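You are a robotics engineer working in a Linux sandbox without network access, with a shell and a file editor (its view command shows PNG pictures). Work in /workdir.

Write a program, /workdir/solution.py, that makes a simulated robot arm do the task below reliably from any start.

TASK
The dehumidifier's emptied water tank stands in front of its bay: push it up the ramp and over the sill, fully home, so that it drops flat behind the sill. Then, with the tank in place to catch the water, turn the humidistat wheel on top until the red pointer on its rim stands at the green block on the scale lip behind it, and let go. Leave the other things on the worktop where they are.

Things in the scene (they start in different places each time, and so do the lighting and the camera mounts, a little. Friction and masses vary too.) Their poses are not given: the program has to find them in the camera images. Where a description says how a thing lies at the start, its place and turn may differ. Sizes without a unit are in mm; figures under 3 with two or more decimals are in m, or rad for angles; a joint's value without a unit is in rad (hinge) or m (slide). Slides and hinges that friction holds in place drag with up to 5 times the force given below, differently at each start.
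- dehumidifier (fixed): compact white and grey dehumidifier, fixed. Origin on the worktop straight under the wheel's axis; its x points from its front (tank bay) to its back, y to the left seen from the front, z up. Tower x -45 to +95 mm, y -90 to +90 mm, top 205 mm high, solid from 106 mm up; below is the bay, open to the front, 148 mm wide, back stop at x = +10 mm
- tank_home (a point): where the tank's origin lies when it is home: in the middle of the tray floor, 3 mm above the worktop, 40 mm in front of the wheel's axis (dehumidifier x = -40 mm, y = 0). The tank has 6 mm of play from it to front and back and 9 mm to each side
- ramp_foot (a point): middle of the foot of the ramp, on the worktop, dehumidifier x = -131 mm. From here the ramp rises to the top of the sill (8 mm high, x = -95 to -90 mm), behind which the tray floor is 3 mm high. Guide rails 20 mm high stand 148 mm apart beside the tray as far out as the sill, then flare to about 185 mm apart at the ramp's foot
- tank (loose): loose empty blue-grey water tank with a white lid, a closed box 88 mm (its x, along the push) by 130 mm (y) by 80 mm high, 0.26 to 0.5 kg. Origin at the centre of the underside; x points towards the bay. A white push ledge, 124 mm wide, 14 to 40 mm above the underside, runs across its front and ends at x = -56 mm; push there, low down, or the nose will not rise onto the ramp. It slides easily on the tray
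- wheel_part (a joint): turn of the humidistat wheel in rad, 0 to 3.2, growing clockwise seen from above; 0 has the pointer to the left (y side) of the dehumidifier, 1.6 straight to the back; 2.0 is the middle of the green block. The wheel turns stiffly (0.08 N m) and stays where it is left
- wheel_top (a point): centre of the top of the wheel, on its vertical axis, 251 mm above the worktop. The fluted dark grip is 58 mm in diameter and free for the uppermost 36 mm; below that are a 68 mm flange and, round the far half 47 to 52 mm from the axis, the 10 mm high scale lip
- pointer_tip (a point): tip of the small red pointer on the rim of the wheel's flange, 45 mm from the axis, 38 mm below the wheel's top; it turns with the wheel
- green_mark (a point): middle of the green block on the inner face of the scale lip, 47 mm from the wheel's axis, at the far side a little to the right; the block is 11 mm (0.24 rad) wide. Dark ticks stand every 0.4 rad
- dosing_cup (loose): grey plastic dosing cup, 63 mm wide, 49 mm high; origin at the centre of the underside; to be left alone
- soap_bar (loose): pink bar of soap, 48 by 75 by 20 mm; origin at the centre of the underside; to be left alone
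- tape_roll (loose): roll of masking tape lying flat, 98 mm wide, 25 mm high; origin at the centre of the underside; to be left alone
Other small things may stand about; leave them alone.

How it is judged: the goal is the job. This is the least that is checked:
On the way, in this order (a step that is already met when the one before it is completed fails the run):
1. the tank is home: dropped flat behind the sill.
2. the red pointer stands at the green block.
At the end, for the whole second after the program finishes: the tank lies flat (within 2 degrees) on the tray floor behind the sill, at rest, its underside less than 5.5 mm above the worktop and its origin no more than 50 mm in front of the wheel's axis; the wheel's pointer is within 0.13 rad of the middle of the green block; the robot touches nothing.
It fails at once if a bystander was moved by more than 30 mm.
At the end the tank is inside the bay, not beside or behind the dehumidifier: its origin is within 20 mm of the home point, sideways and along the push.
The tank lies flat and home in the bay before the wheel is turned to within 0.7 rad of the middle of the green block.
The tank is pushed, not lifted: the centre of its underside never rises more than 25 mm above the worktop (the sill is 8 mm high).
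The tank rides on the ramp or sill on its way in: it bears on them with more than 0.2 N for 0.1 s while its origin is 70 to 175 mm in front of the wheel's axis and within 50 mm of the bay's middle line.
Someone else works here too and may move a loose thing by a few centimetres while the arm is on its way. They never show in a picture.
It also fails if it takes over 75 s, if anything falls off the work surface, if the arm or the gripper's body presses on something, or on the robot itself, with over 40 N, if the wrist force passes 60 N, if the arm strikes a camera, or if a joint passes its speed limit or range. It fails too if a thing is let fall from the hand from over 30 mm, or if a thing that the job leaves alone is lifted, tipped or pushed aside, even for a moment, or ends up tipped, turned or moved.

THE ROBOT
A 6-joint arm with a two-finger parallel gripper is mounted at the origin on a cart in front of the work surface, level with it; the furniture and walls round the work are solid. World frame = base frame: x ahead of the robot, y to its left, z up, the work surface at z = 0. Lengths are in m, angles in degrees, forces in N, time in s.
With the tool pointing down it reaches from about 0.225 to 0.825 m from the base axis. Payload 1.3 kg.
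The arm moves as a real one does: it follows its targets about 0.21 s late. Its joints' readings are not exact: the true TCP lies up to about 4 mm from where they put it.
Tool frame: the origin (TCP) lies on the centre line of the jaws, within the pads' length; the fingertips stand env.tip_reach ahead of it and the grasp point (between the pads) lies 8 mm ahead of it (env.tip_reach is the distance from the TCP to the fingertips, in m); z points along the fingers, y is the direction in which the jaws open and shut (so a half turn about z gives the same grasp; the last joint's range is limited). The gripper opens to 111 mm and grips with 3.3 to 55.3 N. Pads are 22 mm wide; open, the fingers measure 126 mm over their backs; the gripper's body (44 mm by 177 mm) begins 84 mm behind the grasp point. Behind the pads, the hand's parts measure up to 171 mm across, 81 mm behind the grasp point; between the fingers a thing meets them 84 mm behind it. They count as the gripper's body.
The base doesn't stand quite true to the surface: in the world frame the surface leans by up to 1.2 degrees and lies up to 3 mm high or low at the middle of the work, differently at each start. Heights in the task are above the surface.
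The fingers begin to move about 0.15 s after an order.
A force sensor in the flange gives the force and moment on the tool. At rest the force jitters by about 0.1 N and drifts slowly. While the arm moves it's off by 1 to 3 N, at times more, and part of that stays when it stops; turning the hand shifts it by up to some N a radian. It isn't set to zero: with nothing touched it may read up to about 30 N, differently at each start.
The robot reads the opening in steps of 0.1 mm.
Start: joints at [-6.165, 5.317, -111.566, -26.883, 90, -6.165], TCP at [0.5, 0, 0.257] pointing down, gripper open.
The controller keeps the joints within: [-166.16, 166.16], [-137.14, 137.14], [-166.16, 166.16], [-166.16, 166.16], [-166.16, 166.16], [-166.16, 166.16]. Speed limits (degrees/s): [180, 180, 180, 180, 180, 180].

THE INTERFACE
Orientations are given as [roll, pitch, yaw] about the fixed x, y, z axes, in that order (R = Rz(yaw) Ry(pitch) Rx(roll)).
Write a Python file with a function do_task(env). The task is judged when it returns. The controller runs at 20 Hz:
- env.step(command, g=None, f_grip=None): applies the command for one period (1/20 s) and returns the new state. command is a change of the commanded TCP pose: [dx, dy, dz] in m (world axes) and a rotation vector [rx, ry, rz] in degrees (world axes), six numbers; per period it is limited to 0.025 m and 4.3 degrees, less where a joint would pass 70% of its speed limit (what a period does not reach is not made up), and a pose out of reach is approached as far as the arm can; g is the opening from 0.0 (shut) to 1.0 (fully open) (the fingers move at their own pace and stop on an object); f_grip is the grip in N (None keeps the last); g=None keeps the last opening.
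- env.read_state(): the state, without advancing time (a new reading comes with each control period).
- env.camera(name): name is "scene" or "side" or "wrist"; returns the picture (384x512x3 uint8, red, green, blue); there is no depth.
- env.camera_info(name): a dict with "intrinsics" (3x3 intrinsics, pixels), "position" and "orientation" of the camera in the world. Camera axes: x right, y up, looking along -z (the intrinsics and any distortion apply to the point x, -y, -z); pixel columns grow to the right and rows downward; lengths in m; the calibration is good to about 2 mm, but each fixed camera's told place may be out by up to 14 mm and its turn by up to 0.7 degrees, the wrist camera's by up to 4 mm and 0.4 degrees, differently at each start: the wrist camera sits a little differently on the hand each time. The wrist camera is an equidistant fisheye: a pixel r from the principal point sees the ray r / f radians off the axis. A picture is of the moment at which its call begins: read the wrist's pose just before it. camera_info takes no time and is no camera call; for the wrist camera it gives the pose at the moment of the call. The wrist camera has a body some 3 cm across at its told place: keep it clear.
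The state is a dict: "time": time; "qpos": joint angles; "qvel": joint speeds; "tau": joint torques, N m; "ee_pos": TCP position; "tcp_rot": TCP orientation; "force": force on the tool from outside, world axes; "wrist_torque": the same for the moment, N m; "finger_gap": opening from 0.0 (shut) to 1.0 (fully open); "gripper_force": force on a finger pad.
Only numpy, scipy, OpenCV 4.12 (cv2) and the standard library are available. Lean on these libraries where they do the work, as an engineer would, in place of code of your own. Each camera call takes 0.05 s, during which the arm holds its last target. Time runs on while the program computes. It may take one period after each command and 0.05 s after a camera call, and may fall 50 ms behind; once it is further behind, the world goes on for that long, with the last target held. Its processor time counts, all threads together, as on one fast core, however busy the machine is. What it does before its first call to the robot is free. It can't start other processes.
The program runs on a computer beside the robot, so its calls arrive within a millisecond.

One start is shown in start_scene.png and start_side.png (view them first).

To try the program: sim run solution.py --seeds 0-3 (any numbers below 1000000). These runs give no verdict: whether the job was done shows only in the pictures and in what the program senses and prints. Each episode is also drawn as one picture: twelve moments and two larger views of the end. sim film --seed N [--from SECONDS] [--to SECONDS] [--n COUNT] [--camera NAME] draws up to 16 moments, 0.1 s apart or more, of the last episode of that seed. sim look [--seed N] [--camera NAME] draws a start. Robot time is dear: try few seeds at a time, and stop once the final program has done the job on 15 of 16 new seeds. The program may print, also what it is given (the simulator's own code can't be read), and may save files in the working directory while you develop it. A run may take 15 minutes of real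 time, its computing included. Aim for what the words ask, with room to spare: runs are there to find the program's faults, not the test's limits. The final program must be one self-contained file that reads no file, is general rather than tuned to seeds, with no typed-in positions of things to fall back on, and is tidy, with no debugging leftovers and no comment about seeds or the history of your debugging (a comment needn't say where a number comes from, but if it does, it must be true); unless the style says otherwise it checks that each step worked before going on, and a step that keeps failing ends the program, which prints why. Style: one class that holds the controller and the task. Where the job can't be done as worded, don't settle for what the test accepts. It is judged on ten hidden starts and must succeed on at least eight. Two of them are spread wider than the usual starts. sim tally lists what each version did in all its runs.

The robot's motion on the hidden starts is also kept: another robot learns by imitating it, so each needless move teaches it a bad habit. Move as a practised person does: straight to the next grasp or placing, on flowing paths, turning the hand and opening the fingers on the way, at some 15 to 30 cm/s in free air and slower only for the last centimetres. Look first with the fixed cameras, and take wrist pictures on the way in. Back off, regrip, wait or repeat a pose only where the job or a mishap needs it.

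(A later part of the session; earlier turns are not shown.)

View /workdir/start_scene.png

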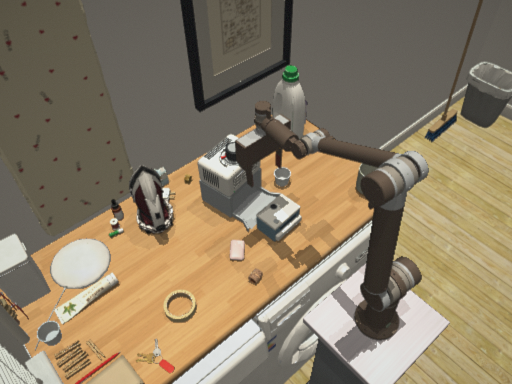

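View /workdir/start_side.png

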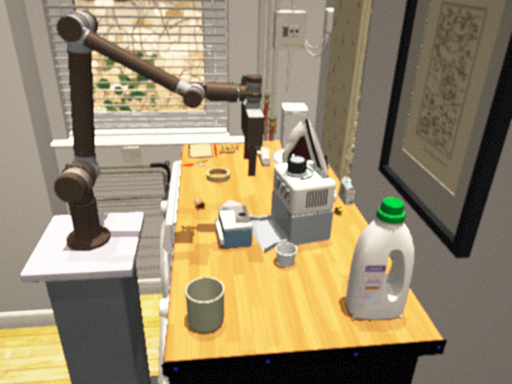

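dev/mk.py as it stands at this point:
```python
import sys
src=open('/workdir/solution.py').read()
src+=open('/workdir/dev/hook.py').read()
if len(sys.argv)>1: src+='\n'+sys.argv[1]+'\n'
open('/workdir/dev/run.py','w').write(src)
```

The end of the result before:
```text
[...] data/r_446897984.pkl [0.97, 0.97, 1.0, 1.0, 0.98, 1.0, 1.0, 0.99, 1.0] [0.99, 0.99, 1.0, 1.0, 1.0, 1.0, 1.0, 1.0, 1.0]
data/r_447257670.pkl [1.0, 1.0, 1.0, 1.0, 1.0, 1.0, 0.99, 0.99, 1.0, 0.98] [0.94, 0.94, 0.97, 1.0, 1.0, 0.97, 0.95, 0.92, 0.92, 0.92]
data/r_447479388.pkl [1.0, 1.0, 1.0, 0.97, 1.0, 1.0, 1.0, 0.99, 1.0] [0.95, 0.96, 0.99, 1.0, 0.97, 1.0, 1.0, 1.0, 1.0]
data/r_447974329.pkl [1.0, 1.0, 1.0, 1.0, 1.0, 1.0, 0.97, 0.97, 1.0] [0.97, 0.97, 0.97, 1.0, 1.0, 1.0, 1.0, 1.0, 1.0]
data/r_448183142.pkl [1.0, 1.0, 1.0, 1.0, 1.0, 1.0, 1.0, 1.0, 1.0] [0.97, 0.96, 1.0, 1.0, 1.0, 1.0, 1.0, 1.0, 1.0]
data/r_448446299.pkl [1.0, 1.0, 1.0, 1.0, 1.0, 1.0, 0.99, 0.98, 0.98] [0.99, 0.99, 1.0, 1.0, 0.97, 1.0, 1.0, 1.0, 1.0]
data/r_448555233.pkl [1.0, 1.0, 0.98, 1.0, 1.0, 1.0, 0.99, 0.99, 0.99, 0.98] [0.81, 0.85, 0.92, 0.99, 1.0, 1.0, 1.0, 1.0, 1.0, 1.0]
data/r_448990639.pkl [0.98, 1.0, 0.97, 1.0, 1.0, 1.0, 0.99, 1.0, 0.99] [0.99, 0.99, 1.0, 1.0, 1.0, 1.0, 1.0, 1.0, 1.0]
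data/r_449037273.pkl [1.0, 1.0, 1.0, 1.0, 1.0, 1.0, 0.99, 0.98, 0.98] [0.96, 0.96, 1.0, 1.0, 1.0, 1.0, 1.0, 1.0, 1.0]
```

```bash
cd /workdir; cat > dev/dist.py <<'E'
CASES=[(0,.035,0,3),(-.035,0,.1,5),(-.01,-.04,-.15,4),(0,.026,.1,2),(-.025,.025,-.2,6),(.008,-.027,.15,5)]
def tweak(task):
    loc=task.locate_parts
    def locate():
        r=loc(); import copy
        import os
        for k in range(99):
            try: os.mkdir('/workdir/data/case%d'%k); break
            except OSError: pass
        dx,dy,da,skip=CASES[k%len(CASES)]; print('case',dx,dy,da,skip)
        U,T=copy.deepcopy(task.unit),copy.deepcopy(task.tank)
        x,y,a=task.tank_in_bay()
        if abs(dy)<.03 and dx>=0: y=0
        goal=U.pose@frame((x+dx,y+dy,0),da)
        task.watch_bay=lambda v:None; task.tank_in_bay=lambda:np.array([WAITING_X,0,0])
        task.unit.pose=goal@frame((-WAITING_X,0,0))
        print('drag',DehumidifierTask.line_up(task))
        del task.watch_bay,task.tank_in_bay
        task.opening=1.; task.follow(lambda:[np.r_[task.hand+[0,0,.08,0,0],.2],np.r_[START,.2]]); task.hold(.4)
        task.unit,task.tank=U,T
        tt=task.track_tank; n=[0]
        def late(v):
            n[0]+=1
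            if n[0]>skip: tt(v)
        task.track_tank=late
        return r
    task.locate_parts=locate
E
mkdir -p data/old; mv data/r_* data/old; python3 dev/mk.py "$(cat dev/dist.py)"; sim run dev/run.py --seeds 30-35 | grep -v drawn
```

```text
seed 30: ran (20.07 s, 0.12 s of it while the program computed)
  peaks (forces smoothed over 0.04 s; joint_speed as a share of its limit): {'wrist_N': 10.82, 'joint_speed': 0.41}
  printed:
    case -0.035 0 0.1 5
    drag None
    locate_parts t= 6.53 F=11.4 tank -191 10 -6 unit [ 628.4 -127.3   -0.3] 1.7 shares 0.87 1.00 
    reach_ledge  t= 8.68 F= 3.5 tank -201 11 -16 minshare 1.00 q3 -154 dz -0.4 
    push         t=12.43 F= 9.9 tank -34 0 -0 tcp [-103.8   -0.8   45. ] err [-3.  -0.4  2.4] 
    back_out     t=13.12 F= 9.3 tank -34 -1 -0 shares [1.0, 0, 0] n 63 
    reach_wheel  t=15.03 F= 4.1 ptr 0.404 green 1.979 share 0.89 gap 94.4 tcp [  1.1   0.1 260.3] tz 0.27 
    grip_wheel   t=15.57 F= 1.7 ptr 0.404 green 1.979 share 0.89 gap 57.4 tcp [  0.2  -0.  247.2] tz 0.26 
    turn_wheel   t=17.73 F= 9.5 ptr 1.945 green 1.964 share 0.97 gap 57.4 tcp [  0.7  -0.6 247.6] tz -0.29 
    let_go       t=18.77 F= 6.4 ptr 1.968 green 1.965 share 0.91 gap 94.4 tcp [  1.   -1.  289.7] tz -0.59 
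    done: the tank is home and the pointer stands at the green block
    /workdir/data/r_474456424.pkl
seed 31: ran (18.42 s, 0.12 s of it while the program computed)
  peaks (forces smoothed over 0.04 s; joint_speed as a share of its limit): {'wrist_N': 13.89, 'joint_speed': 0.42}
  printed:
    case 0 0.035 0 3
    drag None
    locate_parts t= 5.97 F=10.9 tank -192 -14 -5 unit [ 616.8 -118.4   -2. ] -1.4 shares 0.80 1.00 
    reach_ledge  t= 8.22 F= 2.6 tank -191 12 2 minshare 0.96 q3 -154 dz 2.3 
    push         t=11.22 F= 9.7 tank -36 0 -0 tcp [-108.4   -0.8   44.1] err [-3.7  0.1  0.4] 
    back_out     t=11.93 F=12.0 tank -35 1 1 shares [0.96, 0, 0.69] n 9 
    reach_wheel  t=13.82 F= 4.1 ptr 0.852 green 1.984 share 0.98 gap 94.4 tcp [  1.2   0.2 261.4] tz 0.02 
    grip_wheel   t=14.38 F=16.7 ptr 0.852 green 1.984 share 0.98 gap 57.4 tcp [ -0.7   2.6 246.7] tz 0.02 
    turn_wheel   t=16.07 F= 7.6 ptr 1.97 green 1.981 share 0.93 gap 57.4 tcp [  2.7   1.8 247.1] tz 0.52 
    let_go       t=17.12 F=13.9 ptr 1.984 green 1.980 share 0.89 gap 94.4 tcp [  4.2   3.9 290.2] tz 0.35 
    done: the tank is home and the pointer stands at the green block
    /workdir/data/r_472324667.pkl
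seed 32: ran (17.32 s, 0.12 s of it while the program computed)
  peaks (forces smoothed over 0.04 s; joint_speed as a share of its limit): {'wrist_N': 8.98, 'joint_speed': 0.4}
  printed:
    case 0 0.026 0.1 2
    drag None
    locate_parts t= 4.92 F= 9.4 tank -193 14 2 unit [645.4 -35.9   4.1] -5.4 shares 0.98 1.00 
    reach_ledge  t= 6.92 F= 2.7 tank -191 18 6 minshare 0.84 q3 -153 dz -0.6 
    push         t=10.03 F= 9.5 tank -34 0 0 tcp [-105.7   -0.2   45.5] err [-3.3  0.3  1.6] 
    back_out     t=10.72 F=11.4 tank -33 -1 -0 shares [1.0, 0, 0.93] n 14 
    reach_wheel  t=12.62 F= 3.6 ptr 0.74 green 1.976 share 0.98 gap 94.4 tcp [  1.3  -0.3 261.4] tz -0.16 
    grip_wheel   t=13.18 F= 1.4 ptr 0.74 green 1.976 share 0.98 gap 57.4 tcp [  0.5  -0.1 247.2] tz -0.15 
    turn_wheel   t=14.97 F= 6.6 ptr 1.959 green 1.976 share 0.94 gap 57.4 tcp [  0.2  -1.  247.9] tz 0.46 
    let_go       t=16.02 F= 4.7 ptr 1.986 green 1.973 share 0.91 gap 94.4 tcp [  0.4  -0.4 289.6] tz 0.09 
    done: the tank is home and the pointer stands at the green block
    /workdir/data/r_475956993.pkl
seed 33: ran (23.77 s, 0.12 s of it while the program computed)
  peaks (forces smoothed over 0.04 s; joint_speed as a share of its limit): {'wrist_N': 13.03, 'joint_speed': 0.4}
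  printed:
    case -0.01 -0.04 -0.15 4
    drag None
    locate_parts t= 6.33 F=12.7 tank -193 -6 0 unit [ 630.3 -119.9   -1.4] -7.1 shares 0.97 1.00 
    reach_ledge  t= 7.62 F= 2.8 tank -199 -36 -6 minshare 1.00 q3 -147 dz -1.5 
    line_up      t=11.47 F=13.3 tank -199 -2 1  
    reach_ledge  t=12.88 F= 2.9 tank -198 -3 1 minshare 0.83 q3 -154 dz -0.8 JUMP t=8.82 z=120 [ 0.5 33.5  6.3] 
    push         t=15.93 F=14.4 tank -37 0 -0 tcp [-109.5   -0.7   44.4] err [-3.5  0.4  1.3] 
    back_out     t=16.62 F=14.6 tank -34 -3 0 shares [1.0, 0, 1.0] n 26 
    reach_wheel  t=18.52 F= 2.9 ptr 0.242 green 1.977 share 1.00 gap 94.4 tcp [  1.2  -0.6 263. ] tz 0.01 
    grip_wheel   t=19.07 F= 1.6 ptr 0.242 green 1.977 share 1.00 gap 57.4 tcp [  0.2   0.3 247.2] tz 0.02 
    turn_wheel   t=21.43 F=10.2 ptr 1.946 green 1.964 share 0.98 gap 57.4 tcp [  0.3  -0.7 247.7] tz 0.25 
    let_go       t=22.48 F=14.1 ptr 1.954 green 1.962 share 0.86 gap 94.4 tcp [ -0.1  -2.3 290.5] tz 0.02 
    done: the tank is home and the pointer stands at the green block
    /workdir/data/r_477330964.pkl
seed 34: ran (19.52 s, 0.12 s of it while the program computed)
  peaks (forces smoothed over 0.04 s; joint_speed as a share of its limit): {'wrist_N': 10.84, 'joint_speed': 0.39}
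  printed:
    case -0.025 0.025 -0.2 6
    drag None
    locate_parts t= 6.33 F=11.1 tank -194 9 5 unit [663.6 -47.7  -1.7] 3.2 shares 0.98 1.00 
    reach_ledge  t= 8.43 F= 2.8 tank -204 23 3 minshare 0.98 q3 -152 dz -1.3 
    push         t=11.82 F= 8.4 tank -34 -0 -0 tcp [-103.9   -0.3   42.3] err [-3.2 -0.3  1.2] 
    back_out     t=12.53 F=11.3 tank -34 3 -0 shares [0.98, 0, 0.89] n 16 
    reach_wheel  t=14.43 F= 3.4 ptr 0.488 green 1.987 share 0.98 gap 94.4 tcp [  0.9  -0.6 259.8] tz 0.43 
    grip_wheel   t=14.97 F= 2.7 ptr 0.488 green 1.987 share 0.98 gap 57.4 tcp [  0.6  -1.3 247.1] tz 0.48 
    turn_wheel   t=17.18 F=11.5 ptr 1.965 green 1.971 share 0.91 gap 57.4 tcp [ -1.4  -1.2 247.4] tz 0.63 
    let_go       t=18.23 F= 4.9 ptr 1.97 green 1.972 share 0.91 gap 94.4 tcp [ -1.6  -1.2 289.4] tz 0.47 
    done: the tank is home and the pointer stands at the green block
    /workdir/data/r_476759773.pkl
seed 35: ran (19.77 s, 0.12 s of it while the program computed)
  peaks (forces smoothed over 0.04 s; joint_speed as a share of its limit): {'wrist_N': 20.31, 'joint_speed': 0.38}
  printed:
    case 0.008 -0.027 0.15 5
    drag None
    locate_parts t= 6.47 F=11.4 tank -198 -16 5 unit [ 644.1 -173.9   -4. ] 10.9 shares 0.84 1.00 
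    reach_ledge  t= 8.97 F= 3.3 tank -193 -21 3 minshare 0.98 q3 -142 dz -0.4 
    push         t=12.12 F=12.0 tank -34 0 0 tcp [-104.9   -2.3   41.8] err [-3.4 -0.7  0.4] 
    back_out     t=12.82 F=13.5 tank -34 -0 -0 shares [1.0, 0, 0] n 91 
    reach_wheel  t=14.72 F= 5.1 ptr 0.726 green 1.987 share 0.93 gap 94.4 tcp [  1.4   0.9 260.1] tz 0.05 
    grip_wheel   t=15.27 F= 2.5 ptr 0.726 green 1.987 share 0.93 gap 57.4 tcp [ -0.    0.6 246.8] tz 0.04 
    turn_wheel   t=17.42 F=20.3 ptr 1.968 green 1.977 share 0.91 gap 57.4 tcp [  0.7   0.3 246.6] tz 0.00 
    let_go       t=18.47 F=24.1 ptr 1.965 green 1.975 share 0.87 gap 94.4 tcp [  0.6   0.9 290.5] tz -0.17 
    done: the tank is home and the pointer stands at the green block
    /workdir/data/r_477805264.pkl
6 run
```

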